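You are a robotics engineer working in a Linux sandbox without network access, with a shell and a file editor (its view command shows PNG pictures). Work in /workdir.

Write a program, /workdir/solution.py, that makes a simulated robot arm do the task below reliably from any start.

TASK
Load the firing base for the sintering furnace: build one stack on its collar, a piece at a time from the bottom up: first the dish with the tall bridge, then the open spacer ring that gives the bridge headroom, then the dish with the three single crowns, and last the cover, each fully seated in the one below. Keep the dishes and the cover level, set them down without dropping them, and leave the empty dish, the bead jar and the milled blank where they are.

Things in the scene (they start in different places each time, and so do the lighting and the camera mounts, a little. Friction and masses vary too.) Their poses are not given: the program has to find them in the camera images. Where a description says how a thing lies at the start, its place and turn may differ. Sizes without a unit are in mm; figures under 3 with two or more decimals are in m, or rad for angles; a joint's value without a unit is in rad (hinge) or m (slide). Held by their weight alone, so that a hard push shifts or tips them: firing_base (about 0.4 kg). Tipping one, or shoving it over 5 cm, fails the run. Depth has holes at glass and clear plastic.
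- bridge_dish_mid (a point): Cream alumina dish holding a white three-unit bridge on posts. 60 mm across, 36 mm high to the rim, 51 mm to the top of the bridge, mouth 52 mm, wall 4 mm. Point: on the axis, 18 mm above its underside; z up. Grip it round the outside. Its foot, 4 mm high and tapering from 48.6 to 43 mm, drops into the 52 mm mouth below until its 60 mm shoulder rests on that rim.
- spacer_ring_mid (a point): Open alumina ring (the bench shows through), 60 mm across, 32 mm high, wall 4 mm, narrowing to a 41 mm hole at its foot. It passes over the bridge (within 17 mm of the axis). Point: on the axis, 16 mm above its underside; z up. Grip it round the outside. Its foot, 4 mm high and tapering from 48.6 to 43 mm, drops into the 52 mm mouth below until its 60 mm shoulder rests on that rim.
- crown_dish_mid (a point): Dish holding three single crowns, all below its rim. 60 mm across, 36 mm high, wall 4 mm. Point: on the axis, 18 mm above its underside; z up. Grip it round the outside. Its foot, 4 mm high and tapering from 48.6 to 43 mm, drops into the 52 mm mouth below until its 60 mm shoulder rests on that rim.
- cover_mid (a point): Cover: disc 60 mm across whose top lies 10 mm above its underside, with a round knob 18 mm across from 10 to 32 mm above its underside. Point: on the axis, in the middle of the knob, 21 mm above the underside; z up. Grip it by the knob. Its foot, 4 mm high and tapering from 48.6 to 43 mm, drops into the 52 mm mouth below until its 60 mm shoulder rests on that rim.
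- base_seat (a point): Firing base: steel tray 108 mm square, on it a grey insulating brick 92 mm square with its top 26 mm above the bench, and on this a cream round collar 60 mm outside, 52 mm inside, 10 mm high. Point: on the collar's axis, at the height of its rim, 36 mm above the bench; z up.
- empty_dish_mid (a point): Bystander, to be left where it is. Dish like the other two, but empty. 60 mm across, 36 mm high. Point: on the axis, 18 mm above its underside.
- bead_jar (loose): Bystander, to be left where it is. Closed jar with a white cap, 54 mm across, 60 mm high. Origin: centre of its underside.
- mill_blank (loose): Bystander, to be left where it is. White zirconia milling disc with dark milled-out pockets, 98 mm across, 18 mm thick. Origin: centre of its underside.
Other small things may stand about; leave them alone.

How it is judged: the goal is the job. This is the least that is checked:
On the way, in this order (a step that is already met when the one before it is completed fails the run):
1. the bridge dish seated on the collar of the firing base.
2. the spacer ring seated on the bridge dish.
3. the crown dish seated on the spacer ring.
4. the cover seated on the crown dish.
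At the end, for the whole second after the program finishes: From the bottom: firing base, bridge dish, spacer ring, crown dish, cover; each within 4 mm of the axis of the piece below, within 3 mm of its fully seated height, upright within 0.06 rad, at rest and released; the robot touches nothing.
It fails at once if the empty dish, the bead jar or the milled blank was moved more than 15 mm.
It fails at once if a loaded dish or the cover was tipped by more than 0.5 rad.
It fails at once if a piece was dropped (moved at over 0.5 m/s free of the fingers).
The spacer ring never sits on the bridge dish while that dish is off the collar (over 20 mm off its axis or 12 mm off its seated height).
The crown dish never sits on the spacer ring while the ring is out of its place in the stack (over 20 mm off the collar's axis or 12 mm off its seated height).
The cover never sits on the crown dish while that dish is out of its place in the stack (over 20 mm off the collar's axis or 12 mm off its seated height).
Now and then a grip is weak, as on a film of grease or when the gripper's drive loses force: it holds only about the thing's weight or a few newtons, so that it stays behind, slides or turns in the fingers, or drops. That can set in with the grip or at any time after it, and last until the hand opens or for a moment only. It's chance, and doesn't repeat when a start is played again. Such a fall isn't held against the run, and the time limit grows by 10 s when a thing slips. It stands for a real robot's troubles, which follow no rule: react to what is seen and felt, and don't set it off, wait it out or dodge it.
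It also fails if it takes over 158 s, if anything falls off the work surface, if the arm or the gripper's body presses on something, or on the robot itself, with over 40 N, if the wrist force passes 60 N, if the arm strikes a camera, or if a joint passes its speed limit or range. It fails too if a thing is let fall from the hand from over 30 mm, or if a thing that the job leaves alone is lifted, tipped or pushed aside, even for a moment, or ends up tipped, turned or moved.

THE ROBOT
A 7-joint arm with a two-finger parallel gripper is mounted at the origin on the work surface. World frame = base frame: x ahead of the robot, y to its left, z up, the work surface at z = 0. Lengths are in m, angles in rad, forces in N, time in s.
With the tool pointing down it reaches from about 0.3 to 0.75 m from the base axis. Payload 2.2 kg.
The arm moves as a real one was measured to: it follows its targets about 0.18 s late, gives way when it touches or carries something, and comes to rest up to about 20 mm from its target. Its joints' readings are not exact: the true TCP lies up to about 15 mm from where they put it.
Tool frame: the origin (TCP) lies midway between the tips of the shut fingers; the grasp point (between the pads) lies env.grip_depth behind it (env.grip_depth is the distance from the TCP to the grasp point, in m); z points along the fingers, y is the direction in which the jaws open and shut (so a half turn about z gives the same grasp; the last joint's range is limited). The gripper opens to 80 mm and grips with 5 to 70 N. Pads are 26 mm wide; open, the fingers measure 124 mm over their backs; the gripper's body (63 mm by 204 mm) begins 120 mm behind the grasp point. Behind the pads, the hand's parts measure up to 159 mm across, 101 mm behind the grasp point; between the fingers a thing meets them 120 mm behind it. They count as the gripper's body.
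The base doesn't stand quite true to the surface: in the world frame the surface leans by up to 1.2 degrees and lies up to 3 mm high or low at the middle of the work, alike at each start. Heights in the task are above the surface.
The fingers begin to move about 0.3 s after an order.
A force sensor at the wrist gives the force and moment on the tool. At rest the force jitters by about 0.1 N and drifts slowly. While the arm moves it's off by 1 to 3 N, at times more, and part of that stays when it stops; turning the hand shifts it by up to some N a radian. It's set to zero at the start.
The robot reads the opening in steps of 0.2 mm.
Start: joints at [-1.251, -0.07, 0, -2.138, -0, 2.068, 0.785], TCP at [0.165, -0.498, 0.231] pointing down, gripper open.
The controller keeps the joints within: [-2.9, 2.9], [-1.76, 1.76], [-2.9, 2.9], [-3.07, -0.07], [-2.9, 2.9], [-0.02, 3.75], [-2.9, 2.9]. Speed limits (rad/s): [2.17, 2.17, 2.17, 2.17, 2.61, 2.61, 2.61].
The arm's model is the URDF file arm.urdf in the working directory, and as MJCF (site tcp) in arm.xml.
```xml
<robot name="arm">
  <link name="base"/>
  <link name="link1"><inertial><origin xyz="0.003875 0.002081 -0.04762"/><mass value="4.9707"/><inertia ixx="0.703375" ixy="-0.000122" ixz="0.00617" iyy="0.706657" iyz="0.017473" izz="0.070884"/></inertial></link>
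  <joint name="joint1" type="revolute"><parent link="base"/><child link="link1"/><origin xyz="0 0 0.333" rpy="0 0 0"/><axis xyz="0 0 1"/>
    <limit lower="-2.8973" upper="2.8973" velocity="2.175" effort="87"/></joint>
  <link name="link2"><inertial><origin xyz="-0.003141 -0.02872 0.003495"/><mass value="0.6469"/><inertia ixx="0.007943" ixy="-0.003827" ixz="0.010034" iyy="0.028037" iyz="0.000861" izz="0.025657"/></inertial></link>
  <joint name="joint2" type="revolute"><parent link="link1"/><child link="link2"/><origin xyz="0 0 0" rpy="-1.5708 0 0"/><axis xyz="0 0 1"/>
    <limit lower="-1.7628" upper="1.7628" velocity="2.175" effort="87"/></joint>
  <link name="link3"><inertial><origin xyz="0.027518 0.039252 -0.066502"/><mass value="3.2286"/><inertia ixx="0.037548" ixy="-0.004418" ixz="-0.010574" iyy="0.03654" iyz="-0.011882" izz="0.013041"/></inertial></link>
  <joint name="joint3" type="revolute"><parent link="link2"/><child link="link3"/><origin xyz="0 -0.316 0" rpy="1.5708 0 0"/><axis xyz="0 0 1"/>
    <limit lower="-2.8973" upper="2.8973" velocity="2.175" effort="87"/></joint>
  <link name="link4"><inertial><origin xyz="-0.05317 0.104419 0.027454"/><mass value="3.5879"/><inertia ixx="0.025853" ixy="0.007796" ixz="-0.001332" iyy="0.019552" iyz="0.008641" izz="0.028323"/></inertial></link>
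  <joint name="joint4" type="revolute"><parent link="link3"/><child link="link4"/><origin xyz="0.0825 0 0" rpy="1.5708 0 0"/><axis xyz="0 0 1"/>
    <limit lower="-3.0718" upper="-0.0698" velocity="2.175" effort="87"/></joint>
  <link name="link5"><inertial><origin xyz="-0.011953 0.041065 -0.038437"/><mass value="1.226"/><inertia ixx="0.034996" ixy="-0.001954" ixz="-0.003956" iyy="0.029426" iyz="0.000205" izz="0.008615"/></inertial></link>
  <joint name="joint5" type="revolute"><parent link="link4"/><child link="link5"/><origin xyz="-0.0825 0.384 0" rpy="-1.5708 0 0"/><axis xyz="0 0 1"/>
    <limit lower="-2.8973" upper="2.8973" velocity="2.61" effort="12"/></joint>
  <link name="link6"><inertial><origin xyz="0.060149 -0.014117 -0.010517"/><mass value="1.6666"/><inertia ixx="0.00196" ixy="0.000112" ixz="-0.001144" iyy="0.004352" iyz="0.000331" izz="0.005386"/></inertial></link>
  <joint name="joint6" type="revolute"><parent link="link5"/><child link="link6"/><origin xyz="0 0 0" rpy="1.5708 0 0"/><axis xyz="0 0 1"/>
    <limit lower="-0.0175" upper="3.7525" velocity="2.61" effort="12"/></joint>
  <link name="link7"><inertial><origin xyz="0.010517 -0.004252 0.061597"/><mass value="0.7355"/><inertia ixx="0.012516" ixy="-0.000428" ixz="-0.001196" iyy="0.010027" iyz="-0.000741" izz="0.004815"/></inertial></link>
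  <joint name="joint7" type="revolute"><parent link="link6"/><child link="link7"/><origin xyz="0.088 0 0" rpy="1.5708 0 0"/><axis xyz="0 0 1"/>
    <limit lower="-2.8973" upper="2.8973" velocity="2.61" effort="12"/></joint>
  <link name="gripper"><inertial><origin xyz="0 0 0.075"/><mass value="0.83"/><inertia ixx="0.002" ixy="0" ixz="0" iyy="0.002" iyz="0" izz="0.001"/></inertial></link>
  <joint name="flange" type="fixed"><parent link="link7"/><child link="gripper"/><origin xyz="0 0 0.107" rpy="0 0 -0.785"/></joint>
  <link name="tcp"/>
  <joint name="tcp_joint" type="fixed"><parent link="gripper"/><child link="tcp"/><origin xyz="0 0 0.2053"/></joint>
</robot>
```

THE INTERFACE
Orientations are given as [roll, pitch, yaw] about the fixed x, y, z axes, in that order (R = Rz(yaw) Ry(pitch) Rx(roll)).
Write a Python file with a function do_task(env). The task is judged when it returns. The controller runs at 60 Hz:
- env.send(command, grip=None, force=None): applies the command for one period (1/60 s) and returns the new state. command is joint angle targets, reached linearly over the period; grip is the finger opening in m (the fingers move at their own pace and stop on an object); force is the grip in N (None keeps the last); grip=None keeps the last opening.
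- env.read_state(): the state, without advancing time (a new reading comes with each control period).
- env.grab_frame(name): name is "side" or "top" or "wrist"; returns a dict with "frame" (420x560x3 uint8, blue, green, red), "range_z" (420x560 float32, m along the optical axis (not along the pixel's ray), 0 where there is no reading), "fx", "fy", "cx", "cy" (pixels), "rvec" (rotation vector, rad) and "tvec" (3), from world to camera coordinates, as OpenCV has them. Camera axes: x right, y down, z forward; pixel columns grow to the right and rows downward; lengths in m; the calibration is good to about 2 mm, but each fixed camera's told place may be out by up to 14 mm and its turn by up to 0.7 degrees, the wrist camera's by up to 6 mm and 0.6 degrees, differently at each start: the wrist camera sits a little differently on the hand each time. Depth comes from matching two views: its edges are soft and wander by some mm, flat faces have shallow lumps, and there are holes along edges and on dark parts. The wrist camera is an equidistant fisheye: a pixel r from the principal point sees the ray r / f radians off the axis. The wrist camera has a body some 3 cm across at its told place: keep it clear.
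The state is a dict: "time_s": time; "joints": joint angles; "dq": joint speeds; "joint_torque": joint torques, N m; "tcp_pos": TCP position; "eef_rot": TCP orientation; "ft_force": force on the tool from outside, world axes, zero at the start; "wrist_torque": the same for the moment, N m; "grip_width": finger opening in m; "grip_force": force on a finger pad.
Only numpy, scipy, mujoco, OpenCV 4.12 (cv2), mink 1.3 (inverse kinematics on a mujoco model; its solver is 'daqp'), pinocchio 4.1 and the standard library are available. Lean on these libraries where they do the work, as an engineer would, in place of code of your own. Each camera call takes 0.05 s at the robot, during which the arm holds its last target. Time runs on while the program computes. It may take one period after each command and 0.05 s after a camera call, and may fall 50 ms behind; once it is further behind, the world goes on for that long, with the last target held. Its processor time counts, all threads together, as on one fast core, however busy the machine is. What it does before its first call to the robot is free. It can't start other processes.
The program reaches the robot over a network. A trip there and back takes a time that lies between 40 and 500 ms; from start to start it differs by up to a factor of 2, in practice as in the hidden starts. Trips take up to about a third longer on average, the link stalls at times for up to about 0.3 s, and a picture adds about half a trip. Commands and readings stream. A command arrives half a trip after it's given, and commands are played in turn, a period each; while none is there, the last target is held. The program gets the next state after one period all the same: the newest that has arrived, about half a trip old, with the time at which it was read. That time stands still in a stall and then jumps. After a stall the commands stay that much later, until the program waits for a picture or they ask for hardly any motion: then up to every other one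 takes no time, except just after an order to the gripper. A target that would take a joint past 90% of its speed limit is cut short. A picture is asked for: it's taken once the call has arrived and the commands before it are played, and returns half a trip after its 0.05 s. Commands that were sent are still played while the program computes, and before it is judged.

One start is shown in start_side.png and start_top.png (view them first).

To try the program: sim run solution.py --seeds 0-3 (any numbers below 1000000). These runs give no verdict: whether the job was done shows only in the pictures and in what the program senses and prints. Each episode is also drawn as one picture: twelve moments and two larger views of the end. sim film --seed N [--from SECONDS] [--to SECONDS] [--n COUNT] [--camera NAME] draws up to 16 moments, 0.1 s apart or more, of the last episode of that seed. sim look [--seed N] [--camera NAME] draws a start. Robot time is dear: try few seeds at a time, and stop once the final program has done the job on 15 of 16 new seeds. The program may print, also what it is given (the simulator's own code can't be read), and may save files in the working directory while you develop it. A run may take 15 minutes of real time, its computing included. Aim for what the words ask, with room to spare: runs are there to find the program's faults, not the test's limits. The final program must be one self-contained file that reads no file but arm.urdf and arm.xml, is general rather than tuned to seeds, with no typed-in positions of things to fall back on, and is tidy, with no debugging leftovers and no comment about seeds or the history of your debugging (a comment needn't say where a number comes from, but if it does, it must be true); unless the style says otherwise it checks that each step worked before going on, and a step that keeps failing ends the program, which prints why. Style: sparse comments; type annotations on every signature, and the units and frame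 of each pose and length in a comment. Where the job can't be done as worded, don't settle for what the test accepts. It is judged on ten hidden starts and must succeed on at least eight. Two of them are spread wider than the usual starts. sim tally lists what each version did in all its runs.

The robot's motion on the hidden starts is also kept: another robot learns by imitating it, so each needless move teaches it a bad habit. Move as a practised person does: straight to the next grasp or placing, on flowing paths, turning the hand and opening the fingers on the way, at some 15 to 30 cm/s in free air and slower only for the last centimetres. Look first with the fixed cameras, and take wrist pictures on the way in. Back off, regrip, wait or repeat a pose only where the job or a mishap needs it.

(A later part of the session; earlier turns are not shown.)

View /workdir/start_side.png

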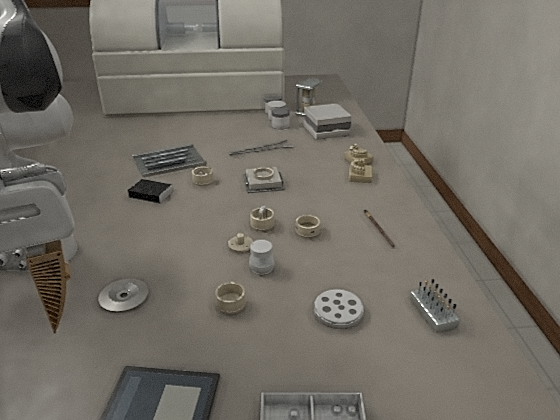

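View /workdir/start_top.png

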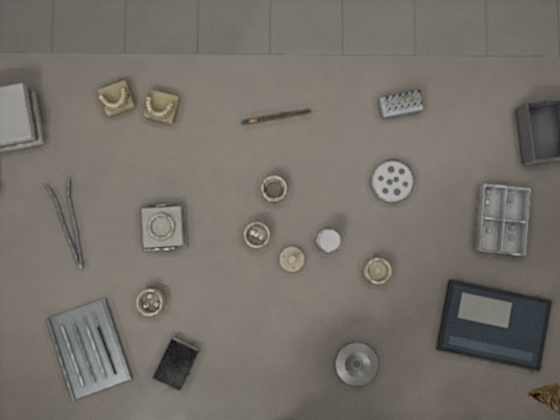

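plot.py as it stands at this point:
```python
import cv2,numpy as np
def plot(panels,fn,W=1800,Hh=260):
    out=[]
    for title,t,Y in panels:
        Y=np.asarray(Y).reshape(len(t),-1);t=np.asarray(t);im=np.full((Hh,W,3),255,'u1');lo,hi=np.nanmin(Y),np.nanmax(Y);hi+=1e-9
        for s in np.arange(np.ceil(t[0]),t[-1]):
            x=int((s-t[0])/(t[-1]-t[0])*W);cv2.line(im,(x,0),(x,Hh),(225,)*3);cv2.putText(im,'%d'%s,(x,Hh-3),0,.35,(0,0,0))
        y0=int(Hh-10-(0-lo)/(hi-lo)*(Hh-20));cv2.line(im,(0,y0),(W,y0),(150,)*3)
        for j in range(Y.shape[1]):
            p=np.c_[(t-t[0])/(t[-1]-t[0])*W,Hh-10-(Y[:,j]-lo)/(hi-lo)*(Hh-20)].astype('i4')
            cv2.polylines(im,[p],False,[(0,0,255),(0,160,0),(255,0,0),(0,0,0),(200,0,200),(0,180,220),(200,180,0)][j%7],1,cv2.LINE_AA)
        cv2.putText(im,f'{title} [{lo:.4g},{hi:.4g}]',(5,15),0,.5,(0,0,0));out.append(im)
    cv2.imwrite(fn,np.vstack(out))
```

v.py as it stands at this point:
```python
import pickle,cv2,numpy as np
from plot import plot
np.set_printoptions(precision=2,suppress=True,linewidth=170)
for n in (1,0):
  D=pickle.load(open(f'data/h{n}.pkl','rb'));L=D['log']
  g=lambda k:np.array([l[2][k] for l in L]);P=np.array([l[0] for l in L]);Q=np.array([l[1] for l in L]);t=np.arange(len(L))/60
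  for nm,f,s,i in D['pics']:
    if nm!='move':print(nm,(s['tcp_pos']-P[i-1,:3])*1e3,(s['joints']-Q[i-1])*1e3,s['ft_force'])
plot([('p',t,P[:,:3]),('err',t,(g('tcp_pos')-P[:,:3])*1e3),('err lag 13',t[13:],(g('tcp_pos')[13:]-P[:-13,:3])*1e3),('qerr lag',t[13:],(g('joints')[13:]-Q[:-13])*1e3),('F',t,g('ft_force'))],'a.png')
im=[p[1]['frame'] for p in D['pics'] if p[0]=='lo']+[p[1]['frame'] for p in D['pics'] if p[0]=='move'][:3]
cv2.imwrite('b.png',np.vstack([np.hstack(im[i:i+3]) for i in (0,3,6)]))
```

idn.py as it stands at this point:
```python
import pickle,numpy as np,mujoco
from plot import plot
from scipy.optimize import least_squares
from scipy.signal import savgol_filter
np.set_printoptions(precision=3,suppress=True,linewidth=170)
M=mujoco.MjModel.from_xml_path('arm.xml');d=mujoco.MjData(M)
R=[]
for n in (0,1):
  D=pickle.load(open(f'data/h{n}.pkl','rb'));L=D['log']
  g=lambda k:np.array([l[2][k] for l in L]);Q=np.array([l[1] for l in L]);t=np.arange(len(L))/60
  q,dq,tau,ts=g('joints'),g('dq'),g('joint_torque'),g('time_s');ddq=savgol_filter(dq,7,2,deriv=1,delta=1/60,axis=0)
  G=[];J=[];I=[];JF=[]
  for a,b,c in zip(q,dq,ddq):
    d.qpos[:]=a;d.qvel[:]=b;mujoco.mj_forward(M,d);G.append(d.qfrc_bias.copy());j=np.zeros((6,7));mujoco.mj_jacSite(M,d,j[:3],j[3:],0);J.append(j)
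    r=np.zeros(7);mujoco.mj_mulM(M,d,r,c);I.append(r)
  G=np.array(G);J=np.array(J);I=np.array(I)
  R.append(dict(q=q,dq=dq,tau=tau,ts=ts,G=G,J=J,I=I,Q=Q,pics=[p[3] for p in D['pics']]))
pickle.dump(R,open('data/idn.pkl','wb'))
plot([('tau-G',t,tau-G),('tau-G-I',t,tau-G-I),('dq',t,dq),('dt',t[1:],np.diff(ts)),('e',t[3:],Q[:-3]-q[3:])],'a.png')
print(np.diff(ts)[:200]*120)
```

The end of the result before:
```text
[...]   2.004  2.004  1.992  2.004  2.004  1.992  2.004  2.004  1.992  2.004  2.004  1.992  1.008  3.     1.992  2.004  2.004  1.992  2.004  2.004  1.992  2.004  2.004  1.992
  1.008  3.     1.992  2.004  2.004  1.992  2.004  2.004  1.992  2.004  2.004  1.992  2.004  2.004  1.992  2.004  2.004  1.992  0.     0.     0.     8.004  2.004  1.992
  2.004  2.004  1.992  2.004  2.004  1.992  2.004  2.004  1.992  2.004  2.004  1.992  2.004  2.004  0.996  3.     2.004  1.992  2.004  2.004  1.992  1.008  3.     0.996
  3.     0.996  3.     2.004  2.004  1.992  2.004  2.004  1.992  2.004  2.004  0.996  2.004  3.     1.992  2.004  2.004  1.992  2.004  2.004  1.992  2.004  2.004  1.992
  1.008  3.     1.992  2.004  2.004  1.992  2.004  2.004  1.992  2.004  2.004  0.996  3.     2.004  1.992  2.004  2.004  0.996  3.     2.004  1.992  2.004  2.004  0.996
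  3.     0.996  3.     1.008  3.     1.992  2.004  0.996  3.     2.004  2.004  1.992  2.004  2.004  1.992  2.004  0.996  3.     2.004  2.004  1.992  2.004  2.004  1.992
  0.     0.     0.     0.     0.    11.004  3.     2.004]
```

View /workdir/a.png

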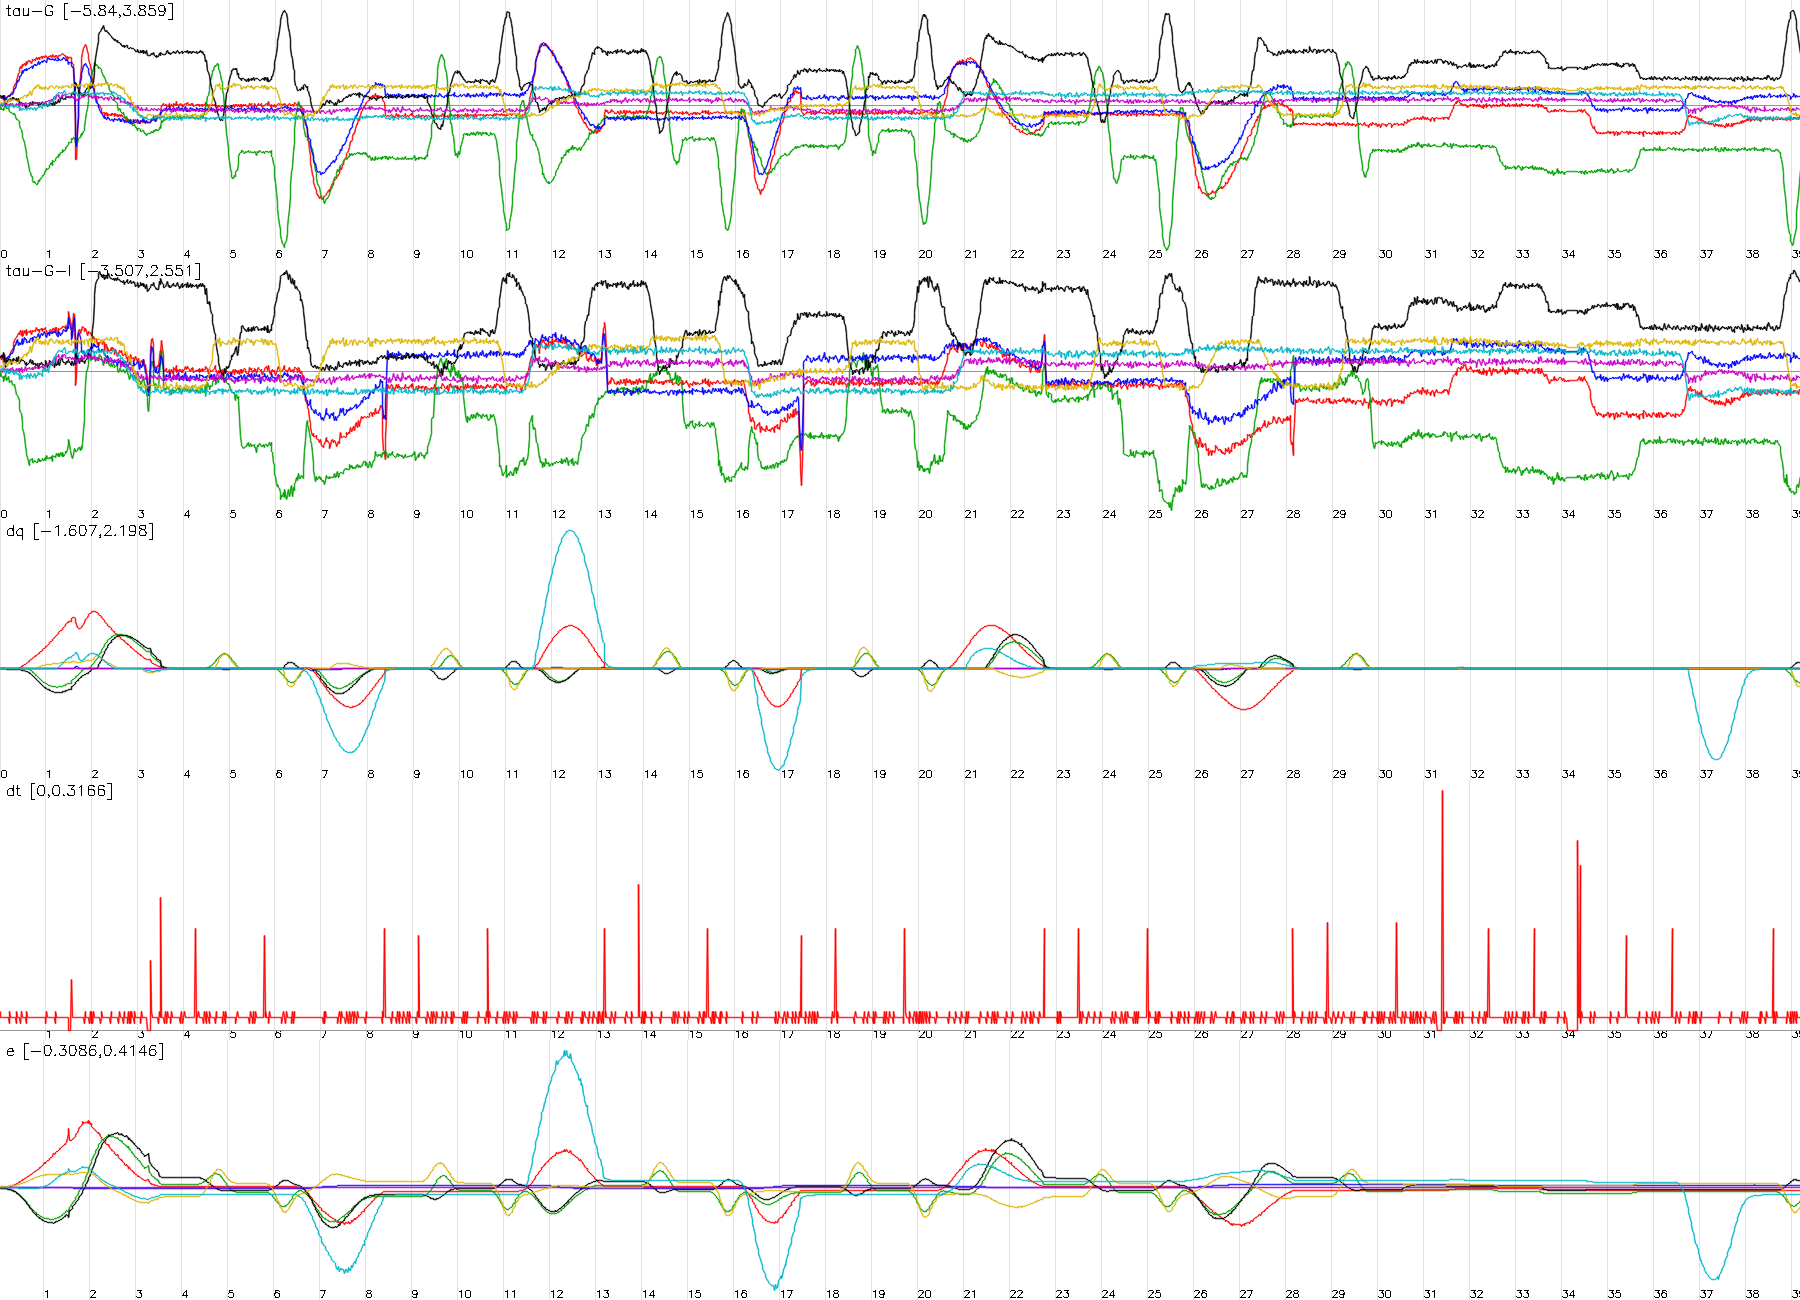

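```bash
cd /workdir; cat > idn2.py <<'E'
import pickle,numpy as np
from plot import plot
from scipy.optimize import least_squares
np.set_printoptions(precision=3,suppress=True,linewidth=170)
R=pickle.load(open('data/idn.pkl','rb'))
for r in R:
  n=len(r['q']);k=np.arange(n)
  off=r['ts']*60-k;ok=np.ones(n,bool)
  for p in r['pics']+[0]: ok[max(p-2,0):p+14]=False
  for p in np.where(np.diff(r['ts'])==0)[0]: ok[p:p+100]=False
  seg=np.searchsorted(r['pics'],k,side='right');kk=k+off-np.array([np.median(off[seg==s]) for s in range(seg.max()+1)if (seg==s).any()])[seg]
  ok&=abs(kk-k)<1
  J=r['J']
  def res(x,full=False):
    Qd=np.array([np.interp(kk-x[0],k,c) for c in r['Q'].T]).T;e=Qd-r['q']
    w=np.einsum('nij,nj->ni',J,e)*np.repeat(x[15:17],3)-np.einsum('nij,nj->ni',J,r['dq'])*np.repeat(x[17:19],3)
    o=e*x[1:8]-r['dq']*x[8:15]+np.einsum('nij,ni->nj',J,w)+x[19:26]+r['G']*x[26]-(r['tau']-r['G'])
    return o if full else o[ok].ravel()
  x0=np.r_[3,40,30,50,25,35,25,10,4,6,5,5,3,2,1,400,15,37,2,np.zeros(8)]
  s=least_squares(res,x0,loss='soft_l1',f_scale=.1);x=s.x;print(x[0],x[1:8],x[8:15],x[15:19],x[19:],res(x).reshape(-1,7).std(0),sep='\n')
  u=r['tau']-r['G']-r['I']-x[19:26]
  for j in range(7):
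    m=ok&(abs(r['dq'][:,j])>.01)
    if m.sum()>10:
      A=np.c_[np.sign(r['dq'][m,j]),r['dq'][m,j],np.ones(m.sum()),r['G'][m,j]*(j in(1,3)),np.sign(r['dq'][m,j])*abs(r['G'][m,j])*(j in(1,3))];c=np.linalg.lstsq(A,u[m,j],rcond=None)[0];print(j,c,(A@c-u[m,j]).std())
E
python idn2.py
```

```text
4.566473380466866
[   48.033    42.613    67.887    23.538 -1522.726    27.86     12.641]
[  6.445   7.225 -42.936   5.701  12.455   3.479   1.73 ]
[237.796  11.091  24.886   1.764]
[-0.253  0.647 -0.144 -0.249 -0.035 -0.126  0.     0.022]
[0.294 0.3   0.257 0.416 0.204 0.265 0.083]
0 [ 1.044  0.23  -0.279  0.     0.   ] 0.3399204212752259
1 [ 1.03  -0.128 -0.762  0.038  0.006] 0.17783767403480613
2 [ 0.957  1.406 -0.07   0.     0.   ] 0.18398034847705566
3 [0.799 0.019 1.324 0.007 0.013] 0.13382000984765216
5 [ 0.56  -0.047  0.306  0.     0.   ] 0.05589720662231647
6 [ 0.545 -0.004  0.003  0.     0.   ] 0.05525226216285693
4.88453875768771
[  51.908   44.088   66.09    25.037 -886.301   21.048   11.966]
[  6.854   6.37  -31.63    5.896  25.75    2.534   1.532]
[248.13   11.607  25.164   1.811]
[-0.115  0.539 -0.173 -0.086 -0.004 -0.063  0.003  0.016]
[0.257 0.227 0.265 0.391 0.22  0.237 0.099]
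0 [ 0.988  0.212 -0.341  0.     0.   ] 0.305219975522383
1 [ 1.029 -0.166 -0.484  0.045  0.006] 0.15537850063040512
2 [ 1.015 -6.835  0.066  0.     0.   ] 0.08141092662396231
3 [ 1.897 -0.075  1.966 -0.033 -0.04 ] 0.10270182718037309
5 [ 0.558 -0.011  0.25   0.     0.   ] 0.05677322725972578
6 [0.521 0.026 0.001 0.    0.   ] 0.06049745912304304
```

```bash
cd /workdir; python - <<'E'
s=open('idn2.py').read()
s=s.replace("    Qd=np","    J=r['J'].copy();ax=J[:,3:,6];J[:,:3]+=np.cross(J[:,3:].transpose(0,2,1),-x[27]*ax[:,None]).transpose(0,2,1)\n    Qd=np").replace("np.zeros(8)]","np.zeros(8),.2]")
s+="plot([('res',k/60,res(x,True)*ok[:,None])],'a.png',Hh=600)\n"
open('idn2.py','w').write(s)
E
python idn2.py
```

```text
5.882785874900563
[ 29.158  24.111  75.045  25.5   850.653  22.62    8.942]
[ 3.638  5.365 -3.64   5.797  0.28   1.89   0.943]
[415.415  16.881  38.054   2.375]
[-0.209  0.394 -0.136 -0.019  0.007 -0.02  -0.006  0.004  0.217]
[0.219 0.104 0.201 0.129 0.049 0.053 0.054]
0 [ 1.044  0.23  -0.323  0.     0.   ] 0.3399204212752259
1 [ 1.03  -0.128 -0.509  0.038  0.006] 0.17783767403480616
2 [ 0.957  1.406 -0.079  0.     0.   ] 0.1839803484770556
3 [0.799 0.019 1.094 0.007 0.013] 0.13382000984765216
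5 [ 0.56  -0.047  0.2    0.     0.   ] 0.05589720662231646
6 [ 0.545 -0.004  0.009  0.     0.   ] 0.05525226216285694
5.971139956322635
[31.415 24.418 72.017 24.998 83.238 23.297  8.373]
[3.815 5.224 3.457 5.708 0.037 1.989 0.881]
[411.272  16.72   38.012   2.285]
[-0.138  0.417 -0.135 -0.016  0.    -0.025 -0.004  0.005  0.215]
[0.2   0.084 0.165 0.101 0.048 0.05  0.049]
0 [ 0.988  0.212 -0.318  0.     0.   ] 0.30521997552238306
1 [ 1.029 -0.166 -0.362  0.045  0.006] 0.15537850063040512
2 [ 1.015 -6.835  0.028  0.     0.   ] 0.08141092662396232
3 [ 1.897 -0.075  1.896 -0.033 -0.04 ] 0.10270182718037307
5 [ 0.558 -0.011  0.211  0.     0.   ] 0.05677322725972577
6 [0.521 0.026 0.007 0.    0.   ] 0.06049745912304303
```

```bash
cd /workdir; cat > v.py <<'E'
import pickle,cv2,numpy as np
np.set_printoptions(precision=4,suppress=True,linewidth=170)
rows=[]
for n in (0,1):
  D=pickle.load(open(f'data/h{n}.pkl','rb'));row=[]
  for nm,f,s,i in D['pics']:
    v,u=np.mgrid[:420,:560];a=(u-f['cx'])/f['fx'];b=(v-f['cy'])/f['fy'];th=np.hypot(a,b)+1e-9;k=np.tan(th)/th;z=f['range_z']
    R=cv2.Rodrigues(f['rvec'])[0];P=(np.dstack([a*k*z,b*k*z,z])-f['tvec'])@R
    ok=(z>0)&(np.hypot(*(P[...,:2]-s['tcp_pos'][:2]).transpose(2,0,1))<.2);m=ok&(abs(P[...,2])<.03)
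    for kk in (.01,.005,.003,.002,.002):
        A=np.c_[P[m][:,:2]-s['tcp_pos'][:2],np.ones(m.sum())];c=np.linalg.lstsq(A,P[m][:,2],rcond=None)[0]
        h=P[...,2]-(P[...,:2]-s['tcp_pos'][:2])@c[:2]-c[2];m=ok&(abs(h)<kk)
    print(nm,s['tcp_pos'],s['eef_rot'][2].round(2),c,h[m].std().round(4))
    if nm=='lo':
      col=cv2.applyColorMap((np.clip((h+.005)/.05,0,1)*255).astype('u1'),cv2.COLORMAP_TURBO)
      row.append(cv2.resize(np.vstack([f['frame'][120:270,240:390],col[120:270,240:390]]),None,fx=2.2,fy=2.2,interpolation=cv2.INTER_CUBIC))
      big=cv2.applyColorMap((np.clip((h+.004)/.008,0,1)*255).astype('u1'),cv2.COLORMAP_TURBO)
  rows.append(np.hstack(row))
cv2.imwrite('a.png',np.vstack(rows));cv2.imwrite('b.png',big)
E
python v.py
```

View /workdir/a.png

View /workdir/b.png

```text
move [ 0.4084 -0.1187  0.1467] -0.02 [-0.0054 -0.0033  0.0003] 0.0007
hi [ 0.4093 -0.1188  0.1472] -0.02 [-0.0054 -0.0033  0.0003] 0.0007
lo [ 0.4142 -0.1202  0.0968] -0.02 [-0.0053 -0.0033  0.0004] 0.0007
move [0.565  0.1803 0.1442] 0.78 [-0.0006 -0.0026  0.0003] 0.0007
hi [0.5665 0.1808 0.1448] 0.78 [-0.0006 -0.0027  0.0003] 0.0007
lo [0.567  0.1811 0.0942] 0.78 [-0.0004 -0.0028  0.0004] 0.0007
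move [ 0.4238 -0.2247  0.1447] -0.77 [-0.0059 -0.0054 -0.0001] 0.0007
hi [ 0.4238 -0.2247  0.1447] -0.78 [-0.0059 -0.0055 -0.0001] 0.0007
lo [ 0.4221 -0.224   0.0962] -0.78 [-0.0056 -0.0053  0.0001] 0.0007
move [0.7    0.0332 0.1436] -0.02 [-0.0012 -0.0078 -0.0014] 0.0007
hi [0.7026 0.0334 0.1448] -0.02 [-0.0012 -0.008  -0.0014] 0.0007
lo [0.7034 0.0334 0.0933] -0.02 [-0.0011 -0.008  -0.0012] 0.0007
move [ 0.635  -0.1614  0.1436] 0.47 [-0.0062 -0.0116 -0.0016] 0.0007
hi [ 0.6343 -0.1609  0.1432] 0.48 [-0.0063 -0.0116 -0.0017] 0.0007
lo [ 0.6295 -0.1598  0.0946] 0.48 [-0.0062 -0.0113 -0.0013] 0.0007
move [0.4315 0.2665 0.1438] -0.48 [0.0006 0.007  0.0019] 0.0007
hi [0.4315 0.2665 0.1438] -0.48 [0.0006 0.007  0.0019] 0.0007
lo [0.4293 0.2652 0.0952] -0.48 [0.0006 0.0072 0.0021] 0.0007
small [0.4295 0.2654 0.0953] -0.48 [0.0006 0.0072 0.0021] 0.0007
small [0.4297 0.2655 0.0953] -0.48 [0.0006 0.0072 0.0021] 0.0007
small [0.4304 0.266  0.0959] -0.48 [0.0006 0.0072 0.0021] 0.0007
small [0.4298 0.267  0.0959] -0.48 [0.0006 0.0072 0.0022] 0.0007
small [0.4298 0.267  0.0959] -0.48 [0.0005 0.0072 0.0021] 0.0007
small [0.4298 0.267  0.0959] -0.48 [0.0006 0.0073 0.0021] 0.0007
small [0.4298 0.267  0.0959] 0.68 [-0.0014  0.004   0.0021] 0.0007
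move [0.5973 0.09   0.1447] -0.02 [ 0.0024 -0.0052  0.0045] 0.0007
hi [0.5982 0.0902 0.1451] -0.02 [ 0.0025 -0.0053  0.0044] 0.0007
lo [0.599  0.0904 0.0941] -0.02 [ 0.0025 -0.0058  0.0041] 0.0007
move [ 0.465  -0.2388  0.144 ] 0.78 [-0.005  -0.0099  0.0043] 0.0007
hi [ 0.465  -0.2388  0.144 ] 0.78 [-0.0051 -0.01    0.0043] 0.0007
lo [ 0.4611 -0.2369  0.0959] 0.78 [-0.0047 -0.0097  0.0042] 0.0007
move [0.4738 0.0919 0.1454] -0.77 [ 0.0012 -0.0018  0.0054] 0.0007
hi [0.474  0.092  0.1456] -0.78 [ 0.0012 -0.0018  0.0054] 0.0007
lo [0.4782 0.0928 0.0953] -0.78 [ 0.0013 -0.0019  0.0051] 0.0007
move [ 0.468  -0.1165  0.1426] -0.03 [-0.0018 -0.007   0.0046] 0.0007
hi [ 0.468  -0.1167  0.1426] -0.02 [-0.0017 -0.0069  0.0046] 0.0007
lo [ 0.4645 -0.1159  0.0961] -0.02 [-0.0017 -0.0069  0.0044] 0.0007
move [0.515  0.3348 0.1443] 0.52 [0.005  0.0021 0.0066] 0.0007
hi [0.5159 0.3354 0.1448] 0.52 [0.0051 0.0021 0.0066] 0.0007
lo [0.5165 0.3358 0.0938] 0.52 [0.0053 0.0017 0.0063] 0.0007
move [ 0.5854 -0.1493  0.1446] -0.48 [-0.0023 -0.0107  0.0037] 0.0007
hi [ 0.586  -0.1495  0.1452] -0.48 [-0.0024 -0.0108  0.0037] 0.0007
lo [ 0.5867 -0.1498  0.0942] -0.48 [-0.0024 -0.0112  0.0034] 0.0007
small [ 0.5868 -0.1499  0.0942] -0.48 [-0.0024 -0.0113  0.0034] 0.0007
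small [ 0.5872 -0.1482  0.0942] -0.48 [-0.0024 -0.0112  0.0034] 0.0007
small [ 0.5872 -0.1482  0.0942] -0.48 [-0.0024 -0.0112  0.0034] 0.0007
small [ 0.5872 -0.1482  0.0943] -0.48 [-0.0024 -0.0112  0.0034] 0.0007
small [ 0.5872 -0.1482  0.0943] -0.48 [-0.0024 -0.0112  0.0034] 0.0007
small [ 0.5872 -0.1482  0.0943] -0.48 [-0.0025 -0.0111  0.0034] 0.0007
small [ 0.5873 -0.1482  0.0944] 0.68 [-0.002  -0.0105  0.0034] 0.0007
```

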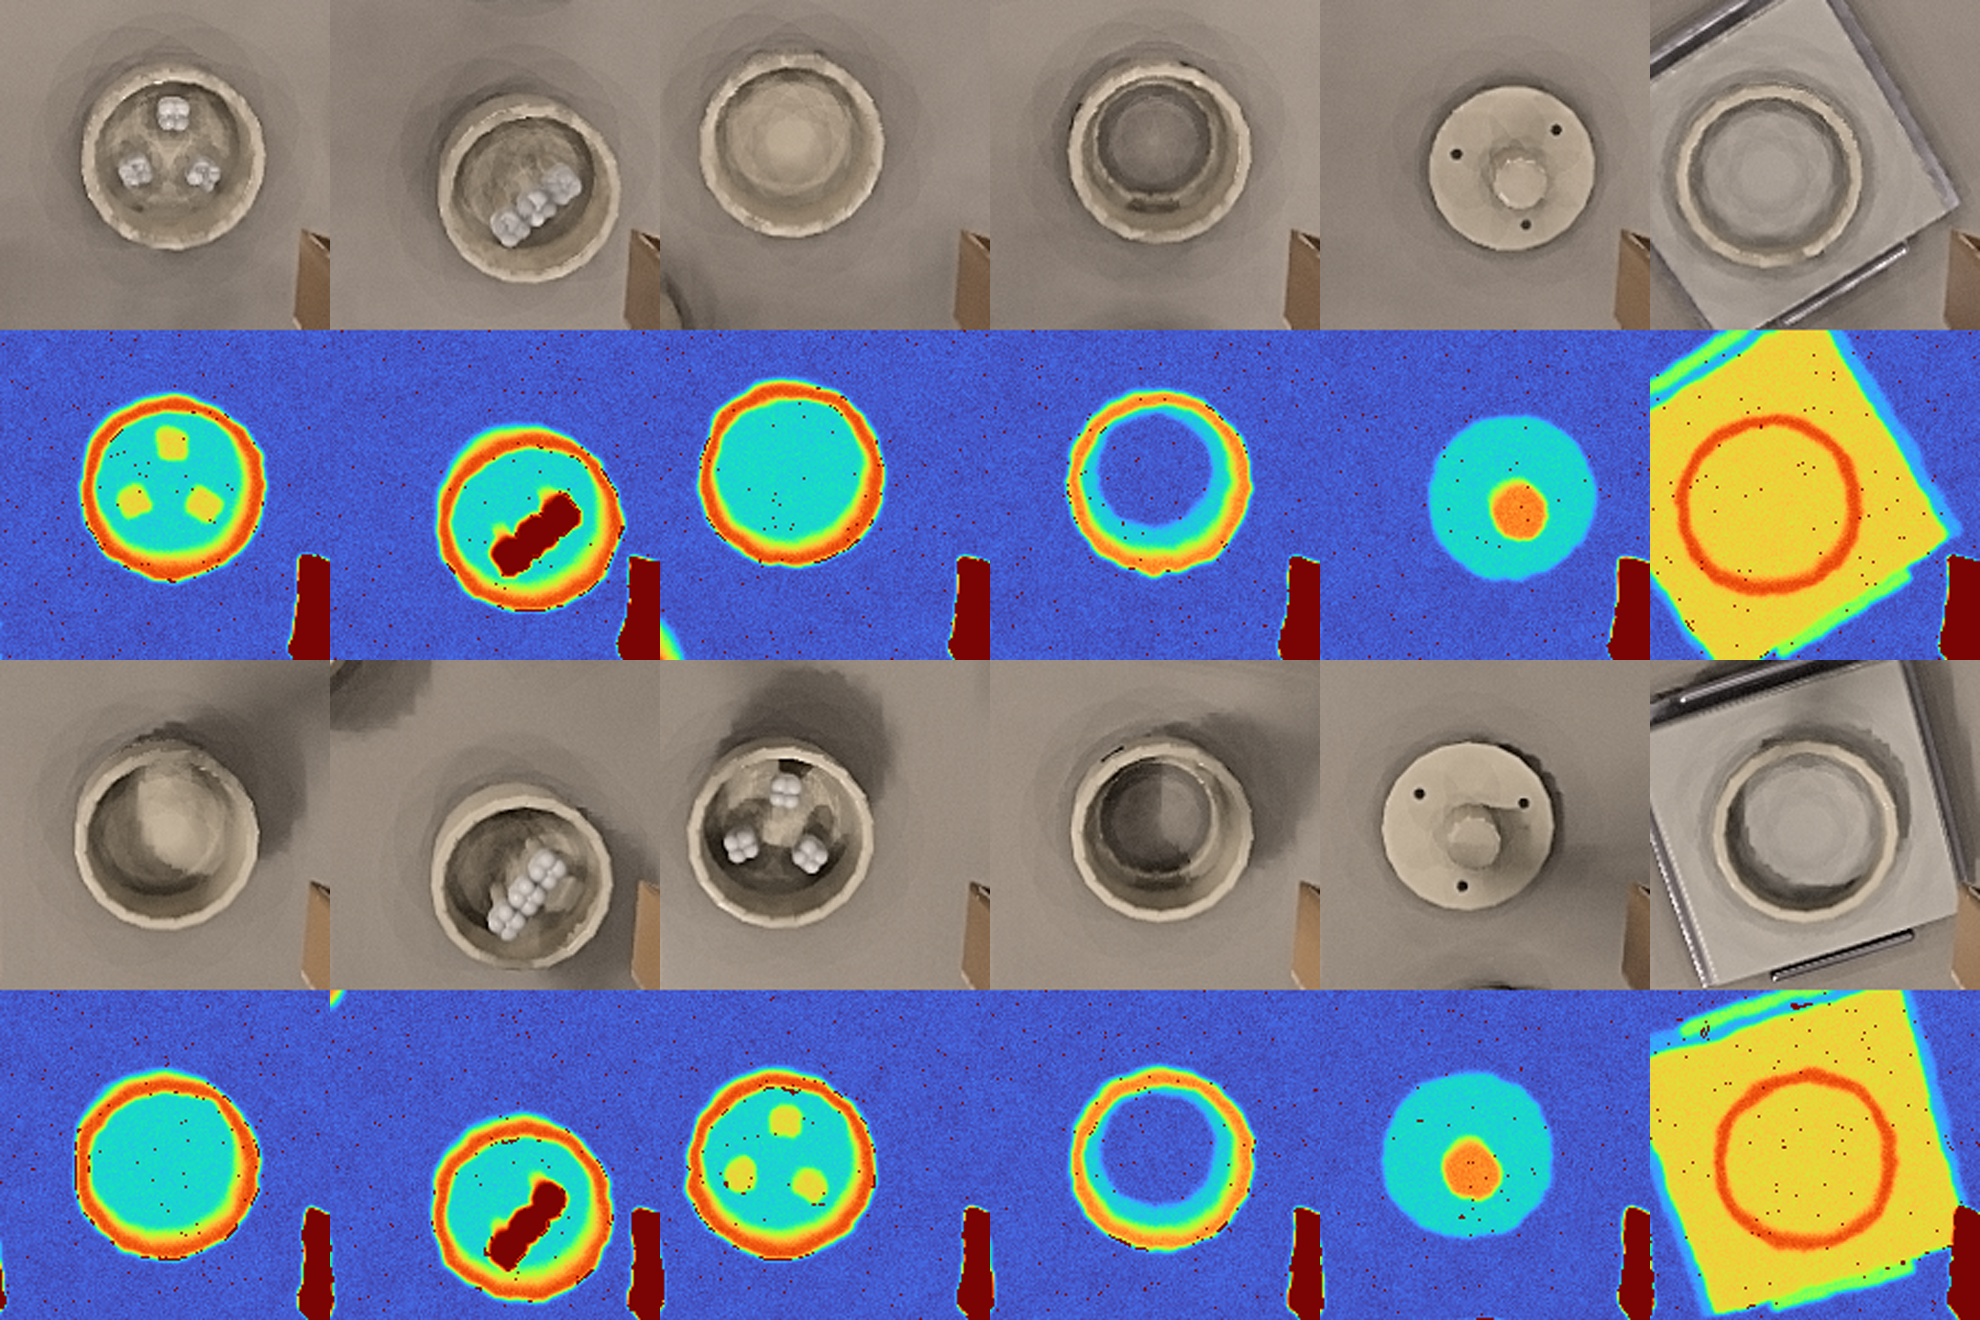

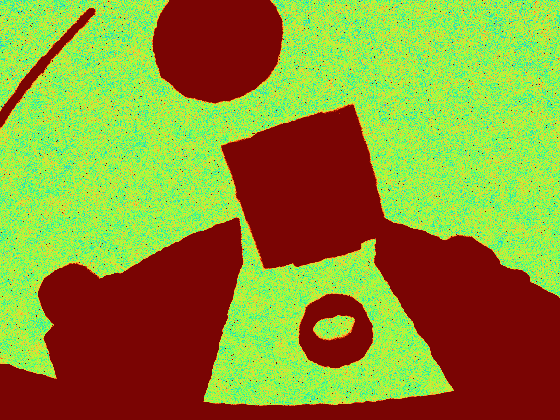

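```bash
cd /workdir; cat > v.py <<'E'
import pickle,cv2,numpy as np
from scipy.spatial.transform import Rotation as Ro
np.set_printoptions(precision=2,suppress=True,linewidth=170)
F=[(d['wrist'],d['s']) for d in [pickle.load(open(f'data/p{i}.pkl','rb')) for i in range(4)]]
for i in (0,1):
  d=pickle.load(open(f'data/h{i}.pkl','rb'));F+=[(d['w0'],d['s0']),d['pics'][2][1:3],d['pics'][8][1:3]]
ims=[]
for f,s in F:
    v,u=np.mgrid[:420,:560];a=(u-f['cx'])/f['fx'];b=(v-f['cy'])/f['fy'];th=np.hypot(a,b)+1e-9;k=np.tan(th)/th;z=f['range_z']
    R=cv2.Rodrigues(f['rvec'])[0];P=(np.dstack([a*k*z,b*k*z,z])-f['tvec'])@R
    T=((P-s['tcp_pos'])@Ro.from_euler('xyz',s['eef_rot']).as_matrix())[z>0]*1e3
    T=T[(T[:,2]<15)&(T[:,2]>-110)&(abs(T[:,1])<80)&(abs(T[:,0])<40)]
    im=np.zeros((520,1280,3),'u1')
    for sg,c in((1,(0,255,0)),(-1,(0,0,255))):
      S=T[T[:,1]*sg>0];im[((S[:,2]+110)*4).astype(int),((S[:,1]+80)*4).astype(int)]=c
      im[((S[:,2]+110)*4).astype(int),((S[:,0]+(200 if sg>0 else 280))*4).astype(int)]=c
    im[440]=128;im[:,[160,480,800,1120]]=128
    ims.append(im)
    o=[]
    for sg in (1,-1):
      S=T[T[:,1]*sg>0]
      for z0,z1 in((-30,-10),(-60,-40)):
        m=(S[:,2]>z0)&(S[:,2]<z1);o+=[np.median(S[m&(abs(S[:,0])<5),1]),np.percentile(S[m,0],85)]
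      o+=[np.sort(S[:,2])[-30]]
    print(np.array(o))
cv2.imwrite('a.png',np.vstack([ims[0],ims[1],ims[4]]))
E
python v.py
```

View /workdir/a.png

```text
[ 41.86  11.69  42.27  12.1    3.23 -38.49  12.27 -38.17  12.39   0.22]
[ 42.9    7.29  42.57   7.5    3.7  -37.57   8.04 -37.52   8.     6.09]
[ 43.43   8.35  43.5    8.82   4.39 -36.61   8.78 -36.37   8.94   1.36]
[ 37.54   9.46  37.71   9.91   3.89 -42.85   9.41 -42.56   9.64   2.13]
[ 42.    12.84  41.91  13.58   6.54 -38.39  12.86 -38.21  13.07   4.48]
[ 41.92  12.98  41.91  13.6    8.63 -38.61  12.88 -38.26  13.11   7.16]
[ 42.23  12.9   42.06  13.58   8.56 -38.45  12.9  -38.33  13.06   8.68]
[ 43.22  15.67  42.96  16.13   6.47 -36.92  16.62 -36.58  16.87   4.48]
[ 43.13  15.87  42.97  16.15   8.81 -36.68  16.7  -36.67  16.86   4.02]
[ 43.01  15.66  42.93  16.02   8.02 -36.6   16.66 -36.4   16.85   4.91]
```

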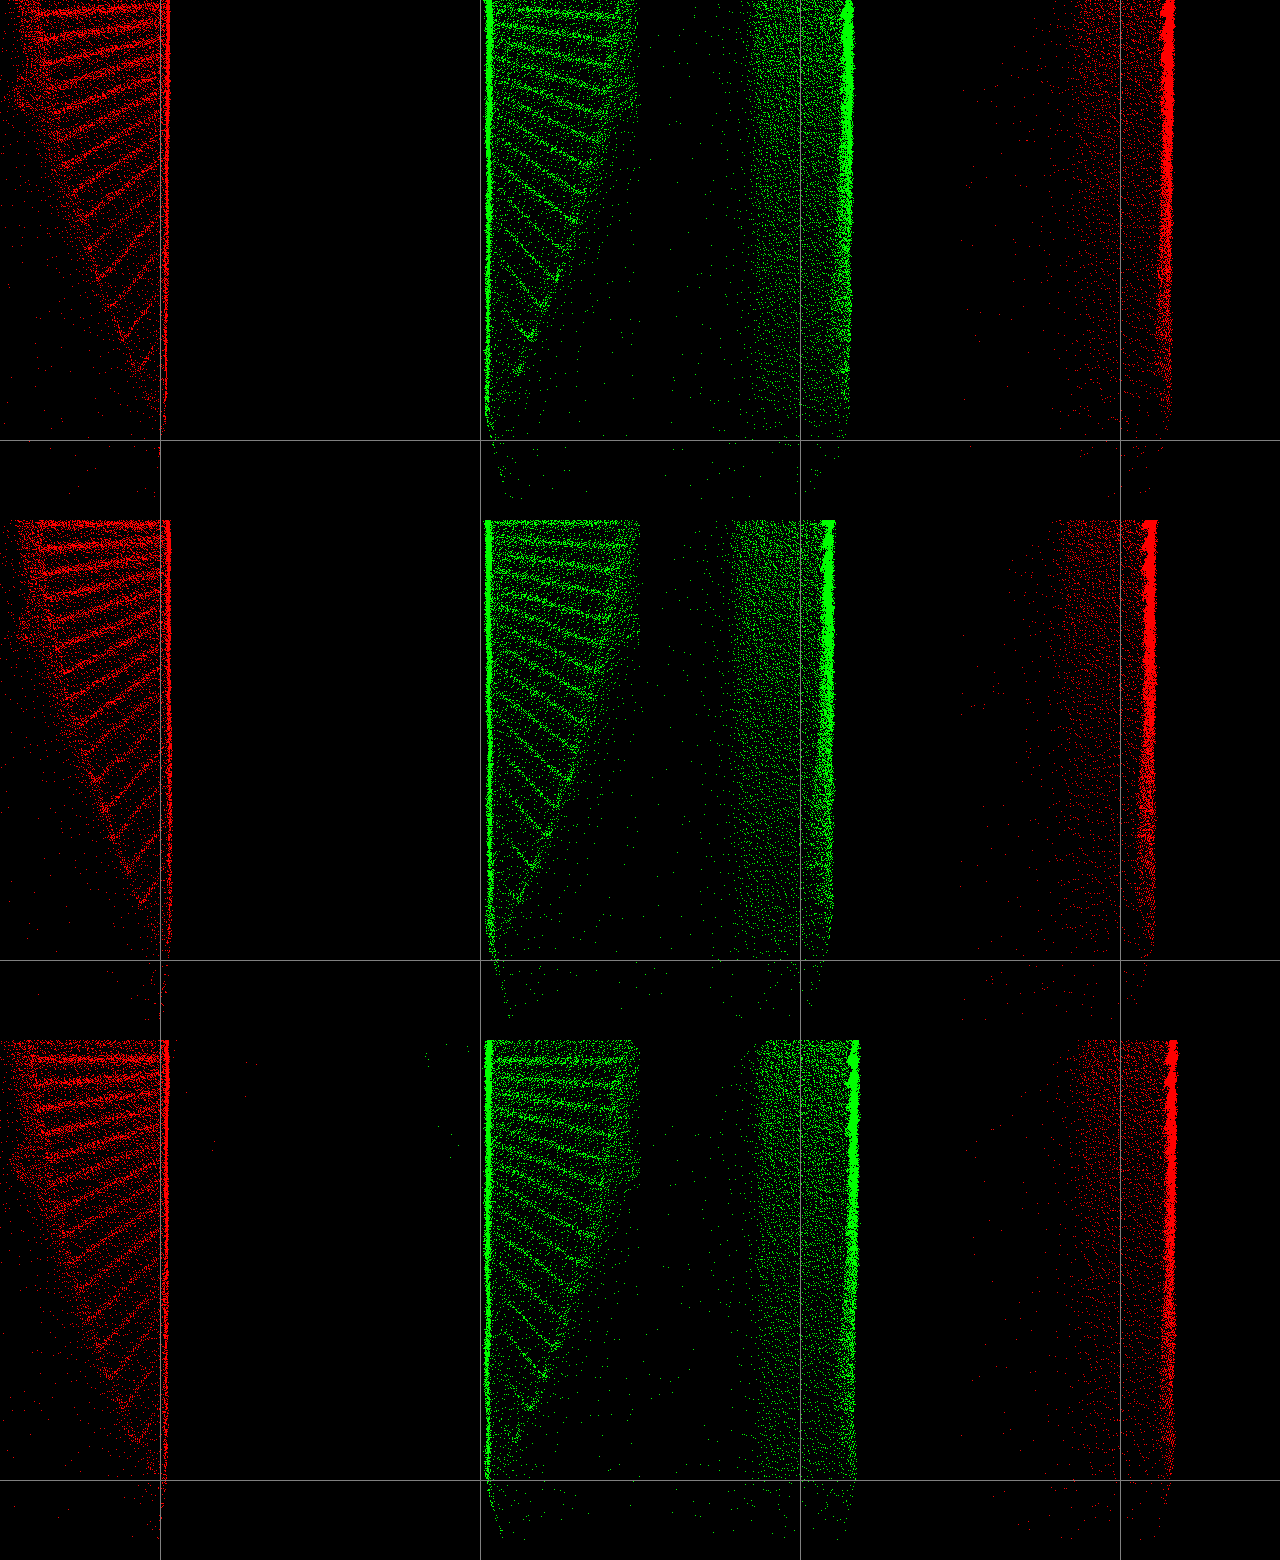

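```bash
cd /workdir; cat > v.py <<'E'
import pickle,cv2,numpy as np
from scipy.spatial.transform import Rotation as Ro
from scipy.optimize import least_squares
np.set_printoptions(precision=2,suppress=True,linewidth=170)
def cloud(f):
    v,u=np.mgrid[:420,:560];a=(u-f['cx'])/f['fx'];b=(v-f['cy'])/f['fy'];th=np.hypot(a,b)+1e-9;k=np.tan(th)/th;z=f['range_z']
    R=cv2.Rodrigues(f['rvec'])[0];return ((np.dstack([a*k*z,b*k*z,z])-f['tvec'])@R)[z>0]
def proj(f,P):
    Q=P@cv2.Rodrigues(f['rvec'])[0].T+f['tvec'];r=np.hypot(Q[...,0],Q[...,1]);th=np.arctan2(r,Q[...,2])
    return (Q[...,0]/r*th*f['fx']+f['cx']).astype('f4'),(Q[...,1]/r*th*f['fy']+f['cy']).astype('f4')
F=[(d['wrist'],d['s']) for d in [pickle.load(open(f'data/p{i}.pkl','rb')) for i in range(4)]]
for i in (0,1):
  d=pickle.load(open(f'data/h{i}.pkl','rb'));F+=[(d['w0'],d['s0']),d['pics'][2][1:3],d['pics'][8][1:3]]
for f,s in F:
    T=((cloud(f)-s['tcp_pos'])@Ro.from_euler('xyz',s['eef_rot']).as_matrix())*1e3
    T=T[(T[:,2]<-15)&(T[:,2]>-75)&(abs(T[:,1])<85)&(abs(T[:,0])<25)]
    xf=np.percentile(T[:,0],80);o=[xf]
    for sg in (1,-1):
      S=T[T[:,1]*sg>0];yi=np.median(S[abs(S[:,0]-xf+12)<6,1])*sg;S=S[S[:,0]>xf-2.5]
      w=S[:,1]*sg-yi
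      zs=np.arange(-70,-15,10);ws=[np.percentile(w[abs(S[:,2]-z)<2],97) for z in zs];c=np.polyfit(zs,ws,1)
      o+=[yi,c[0],c[1],np.percentile(w/.42+S[:,2],95)]
    print(np.array(o))
for n in (0,1):
  D=pickle.load(open(f'data/h{n}.pkl','rb'));k=-1
  for nm,f,s,i in D['pics']:
    k+=nm=='move'
    P=cloud(f);P=P[np.hypot(*(P[:,:2]-s['tcp_pos'][:2]).T)<.15];A=np.c_[P[:,:2],np.ones(len(P))];m=abs(P[:,2])<.012
    for kk in (.005,.003,.002,.002):
        c=np.linalg.lstsq(A[m],P[m,2],rcond=None)[0];h=P[:,2]-A@c;m=abs(h)<kk
    S=P[(np.hypot(*(P[:,:2]-s['tcp_pos'][:2]).T)<.06)];hh=S[:,2]-S[:,:2]@c[:2]-c[2]
    H=.032 if (k==3 or k==4) else .036;m=abs(hh-H)<.003;Q=S[m]
    if k==4: ce=np.median(Q[:,:2],0);ce=Q[np.hypot(*(Q[:,:2]-ce).T)<.013,:2].mean(0);H=.010
    else:
      ce=np.median(Q[:,:2],0)
      for sc in (.004,.002): ce=least_squares(lambda x:np.hypot(*(Q[:,:2]-x).T)-.028,ce,loss='cauchy',f_scale=sc).x
    hr=hh[m][abs(np.hypot(*(Q[:,:2]-ce).T)-(.028 if k!=4 else 0))<(.0012 if k!=4 else .006)]
    g=cv2.GaussianBlur(f['frame'].astype('f4').mean(2),(0,0),.7);an=np.linspace(0,2*np.pi,90,endpoint=False)
    def sc(x):
      def ring(r):
        xy=ce+x*1e-3+r*np.c_[np.cos(an),np.sin(an)];u,v=proj(f,np.c_[xy,xy@c[:2]+c[2]+H]);return cv2.remap(g,u[None],v[None],1)[0]
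      return np.tanh((ring(.029)-ring(.031))/20).mean()+(k!=4)*np.tanh((ring(.027)-ring(.025))/20).mean()
    gs=np.arange(-2,2.01,.2);Sx=np.array([[sc(np.array([a,b])) for b in gs] for a in gs]);a,b=np.unravel_index(Sx.argmax(),Sx.shape)
    print(k,nm,ce*1e3,'rgb',np.array([gs[a],gs[b]]),ce*1e3+[gs[a],gs[b]],Sx.max().round(2),'h',(np.median(hr)*1e3).round(1))
E
python v.py
```

```text
[12.16 42.16 -0.32  7.63  2.92 38.35 -0.36  6.1   3.5 ]
[ 7.66 42.33 -0.35  6.82  5.52 37.66 -0.37  5.3   4.84]
[ 8.85 43.52 -0.37  5.89  3.92 36.35 -0.32  7.52  4.12]
[ 9.61 37.67 -0.35  7.18  3.75 42.53 -0.33  6.98  3.92]
[13.19 41.96 -0.29 11.04  9.65 38.34 -0.31 10.59 10.68]
[13.19 41.91 -0.36  8.7  10.02 38.36 -0.32 10.06 10.81]
[13.16 42.01 -0.33  9.59 10.22 38.4  -0.31 10.57 10.81]
[16.46 43.02 -0.3   9.77  6.06 36.79 -0.28 10.78  6.82]
[16.48 42.94 -0.31  9.74  6.87 36.81 -0.33  8.97  7.44]
[16.46 42.95 -0.3  10.56  7.91 36.67 -0.28 11.95  7.82]
0 move [ 434.28 -134.19] rgb [-0.4 -0.8] [ 433.88 -134.99] 1.88 h 35.5
0 hi [ 434.26 -134.31] rgb [-0.8 -0.6] [ 433.46 -134.91] 1.91 h 35.4
0 lo [ 434.18 -134.04] rgb [-0.6 -0.6] [ 433.58 -134.64] 1.84 h 35.7
1 move [589.82 171.67] rgb [-0.4 -0.8] [589.42 170.87] 1.89 h 35.4
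1 hi [589.74 171.65] rgb [-0.4 -0.6] [589.34 171.05] 1.9 h 35.3
1 lo [589.48 172.05] rgb [-0.8 -0.6] [588.68 171.45] 1.86 h 35.6
2 move [ 439.41 -242.2 ] rgb [-0.4  0.2] [ 439.01 -242.  ] 1.86 h 35.1
2 hi [ 439.48 -242.05] rgb [-0.8 -0. ] [ 438.68 -242.05] 1.9 h 35.3
2 lo [ 439.49 -241.61] rgb [-0.8 -0. ] [ 438.69 -241.61] 1.87 h 35.6
3 move [725.34  19.64] rgb [-0.6 -0.4] [724.74  19.24] 1.93 h 31.3
3 hi [725.29  19.69] rgb [-0.4 -0.6] [724.89  19.09] 1.95 h 31.2
3 lo [724.97  20.16] rgb [-0.6 -0.2] [724.37  19.96] 1.94 h 31.6
4 move [ 650.83 -174.31] rgb [-0.6 -1.2] [ 650.23 -175.51] 1.0 h 32.1
4 hi [ 650.45 -174.14] rgb [-0.2 -1.4] [ 650.25 -175.54] 0.99 h 32.5
4 lo [ 650.72 -173.94] rgb [-0.4 -0.6] [ 650.32 -174.54] 1.0 h 32.3
5 move [444.77 260.5 ] rgb [-0.2 -0.4] [444.57 260.1 ] 1.89 h 35.6
5 hi [445.02 260.58] rgb [-0.4 -0.4] [444.62 260.18] 1.87 h 35.6
5 lo [444.45 260.59] rgb [-0.6 -0. ] [443.85 260.59] 1.92 h 35.9
5 small [444.5  260.57] rgb [-0.6 -0. ] [443.9  260.57] 1.93 h 35.8
5 small [444.41 260.67] rgb [-0.4 -0.2] [444.01 260.47] 1.94 h 35.8
5 small [444.41 260.51] rgb [-0.4 -0. ] [444.01 260.51] 1.94 h 35.8
5 small [444.45 260.63] rgb [-0.4 -0. ] [444.05 260.63] 1.92 h 35.9
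5 small [444.47 260.64] rgb [-0.4 -0.2] [444.07 260.44] 1.92 h 35.8
5 small [444.54 260.58] rgb [-0.6 -0. ] [443.94 260.58] 1.92 h 35.9
5 small [446.03 261.86] rgb [-0.6 -0.4] [445.43 261.46] 1.93 h 35.8
0 move [614.04  78.01] rgb [-0.2  0.4] [613.84  78.41] 1.89 h 34.9
0 hi [614.04  78.  ] rgb [-0.2  0.4] [613.84  78.4 ] 1.89 h 35.0
0 lo [613.79  78.73] rgb [-0.4  0.2] [613.39  78.93] 1.76 h 35.2
1 move [ 475.4  -251.07] rgb [-0.4 -0.4] [ 475.   -251.47] 1.93 h 35.1
1 hi [ 475.19 -251.02] rgb [-0.2 -0.4] [ 474.99 -251.42] 1.93 h 35.2
1 lo [ 475.35 -250.17] rgb [-0.4 -0.4] [ 474.95 -250.57] 1.77 h 35.4
2 move [491.9   82.87] rgb [-0.2  0.2] [491.7   83.07] 1.98 h 35.2
2 hi [491.81  83.01] rgb [-0.2 -0. ] [491.61  83.01] 1.98 h 35.1
2 lo [491.37  83.12] rgb [-0.4  0.6] [490.97  83.72] 1.93 h 35.4
3 move [ 480.17 -130.26] rgb [-0.   0.2] [ 480.17 -130.06] 1.95 h 31.1
3 hi [ 480.13 -130.4 ] rgb [-0.   0.4] [ 480.13 -130.  ] 1.95 h 31.1
3 lo [ 480.37 -129.62] rgb [-0.4  0.2] [ 479.97 -129.42] 1.93 h 31.4
4 move [532.61 336.48] rgb [ 0.4 -0.4] [533.01 336.08] 1.0 h 32.1
4 hi [532.85 336.58] rgb [ 0.2 -0.4] [533.05 336.18] 1.0 h 32.0
4 lo [532.28 337.3 ] rgb [-0.  -0.6] [532.28 336.7 ] 0.99 h 32.1
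5 move [ 598.31 -165.7 ] rgb [-0. -0.] [ 598.31 -165.7 ] 1.92 h 35.3
5 hi [ 598.26 -165.67] rgb [-0. -0.] [ 598.26 -165.67] 1.91 h 35.3
5 lo [ 598.3  -165.07] rgb [-0.4  0.2] [ 597.9  -164.87] 1.87 h 35.4
5 small [ 598.23 -165.06] rgb [-0.2  0.2] [ 598.03 -164.86] 1.87 h 35.4
5 small [ 598.28 -165.04] rgb [-0.4  0.2] [ 597.88 -164.84] 1.86 h 35.5
5 small [ 598.25 -165.06] rgb [-0.4  0.2] [ 597.85 -164.86] 1.86 h 35.4
5 small [ 598.38 -165.11] rgb [-0.4  0.2] [ 597.98 -164.91] 1.87 h 35.5
5 small [ 598.21 -164.97] rgb [-0.2 -0. ] [ 598.01 -164.97] 1.86 h 35.5
5 small [ 598.37 -164.98] rgb [-0.4 -0. ] [ 597.97 -164.98] 1.86 h 35.5
5 small [ 601.19 -159.81] rgb [-0.4 -0. ] [ 600.79 -159.81] 1.76 h 35.5
```

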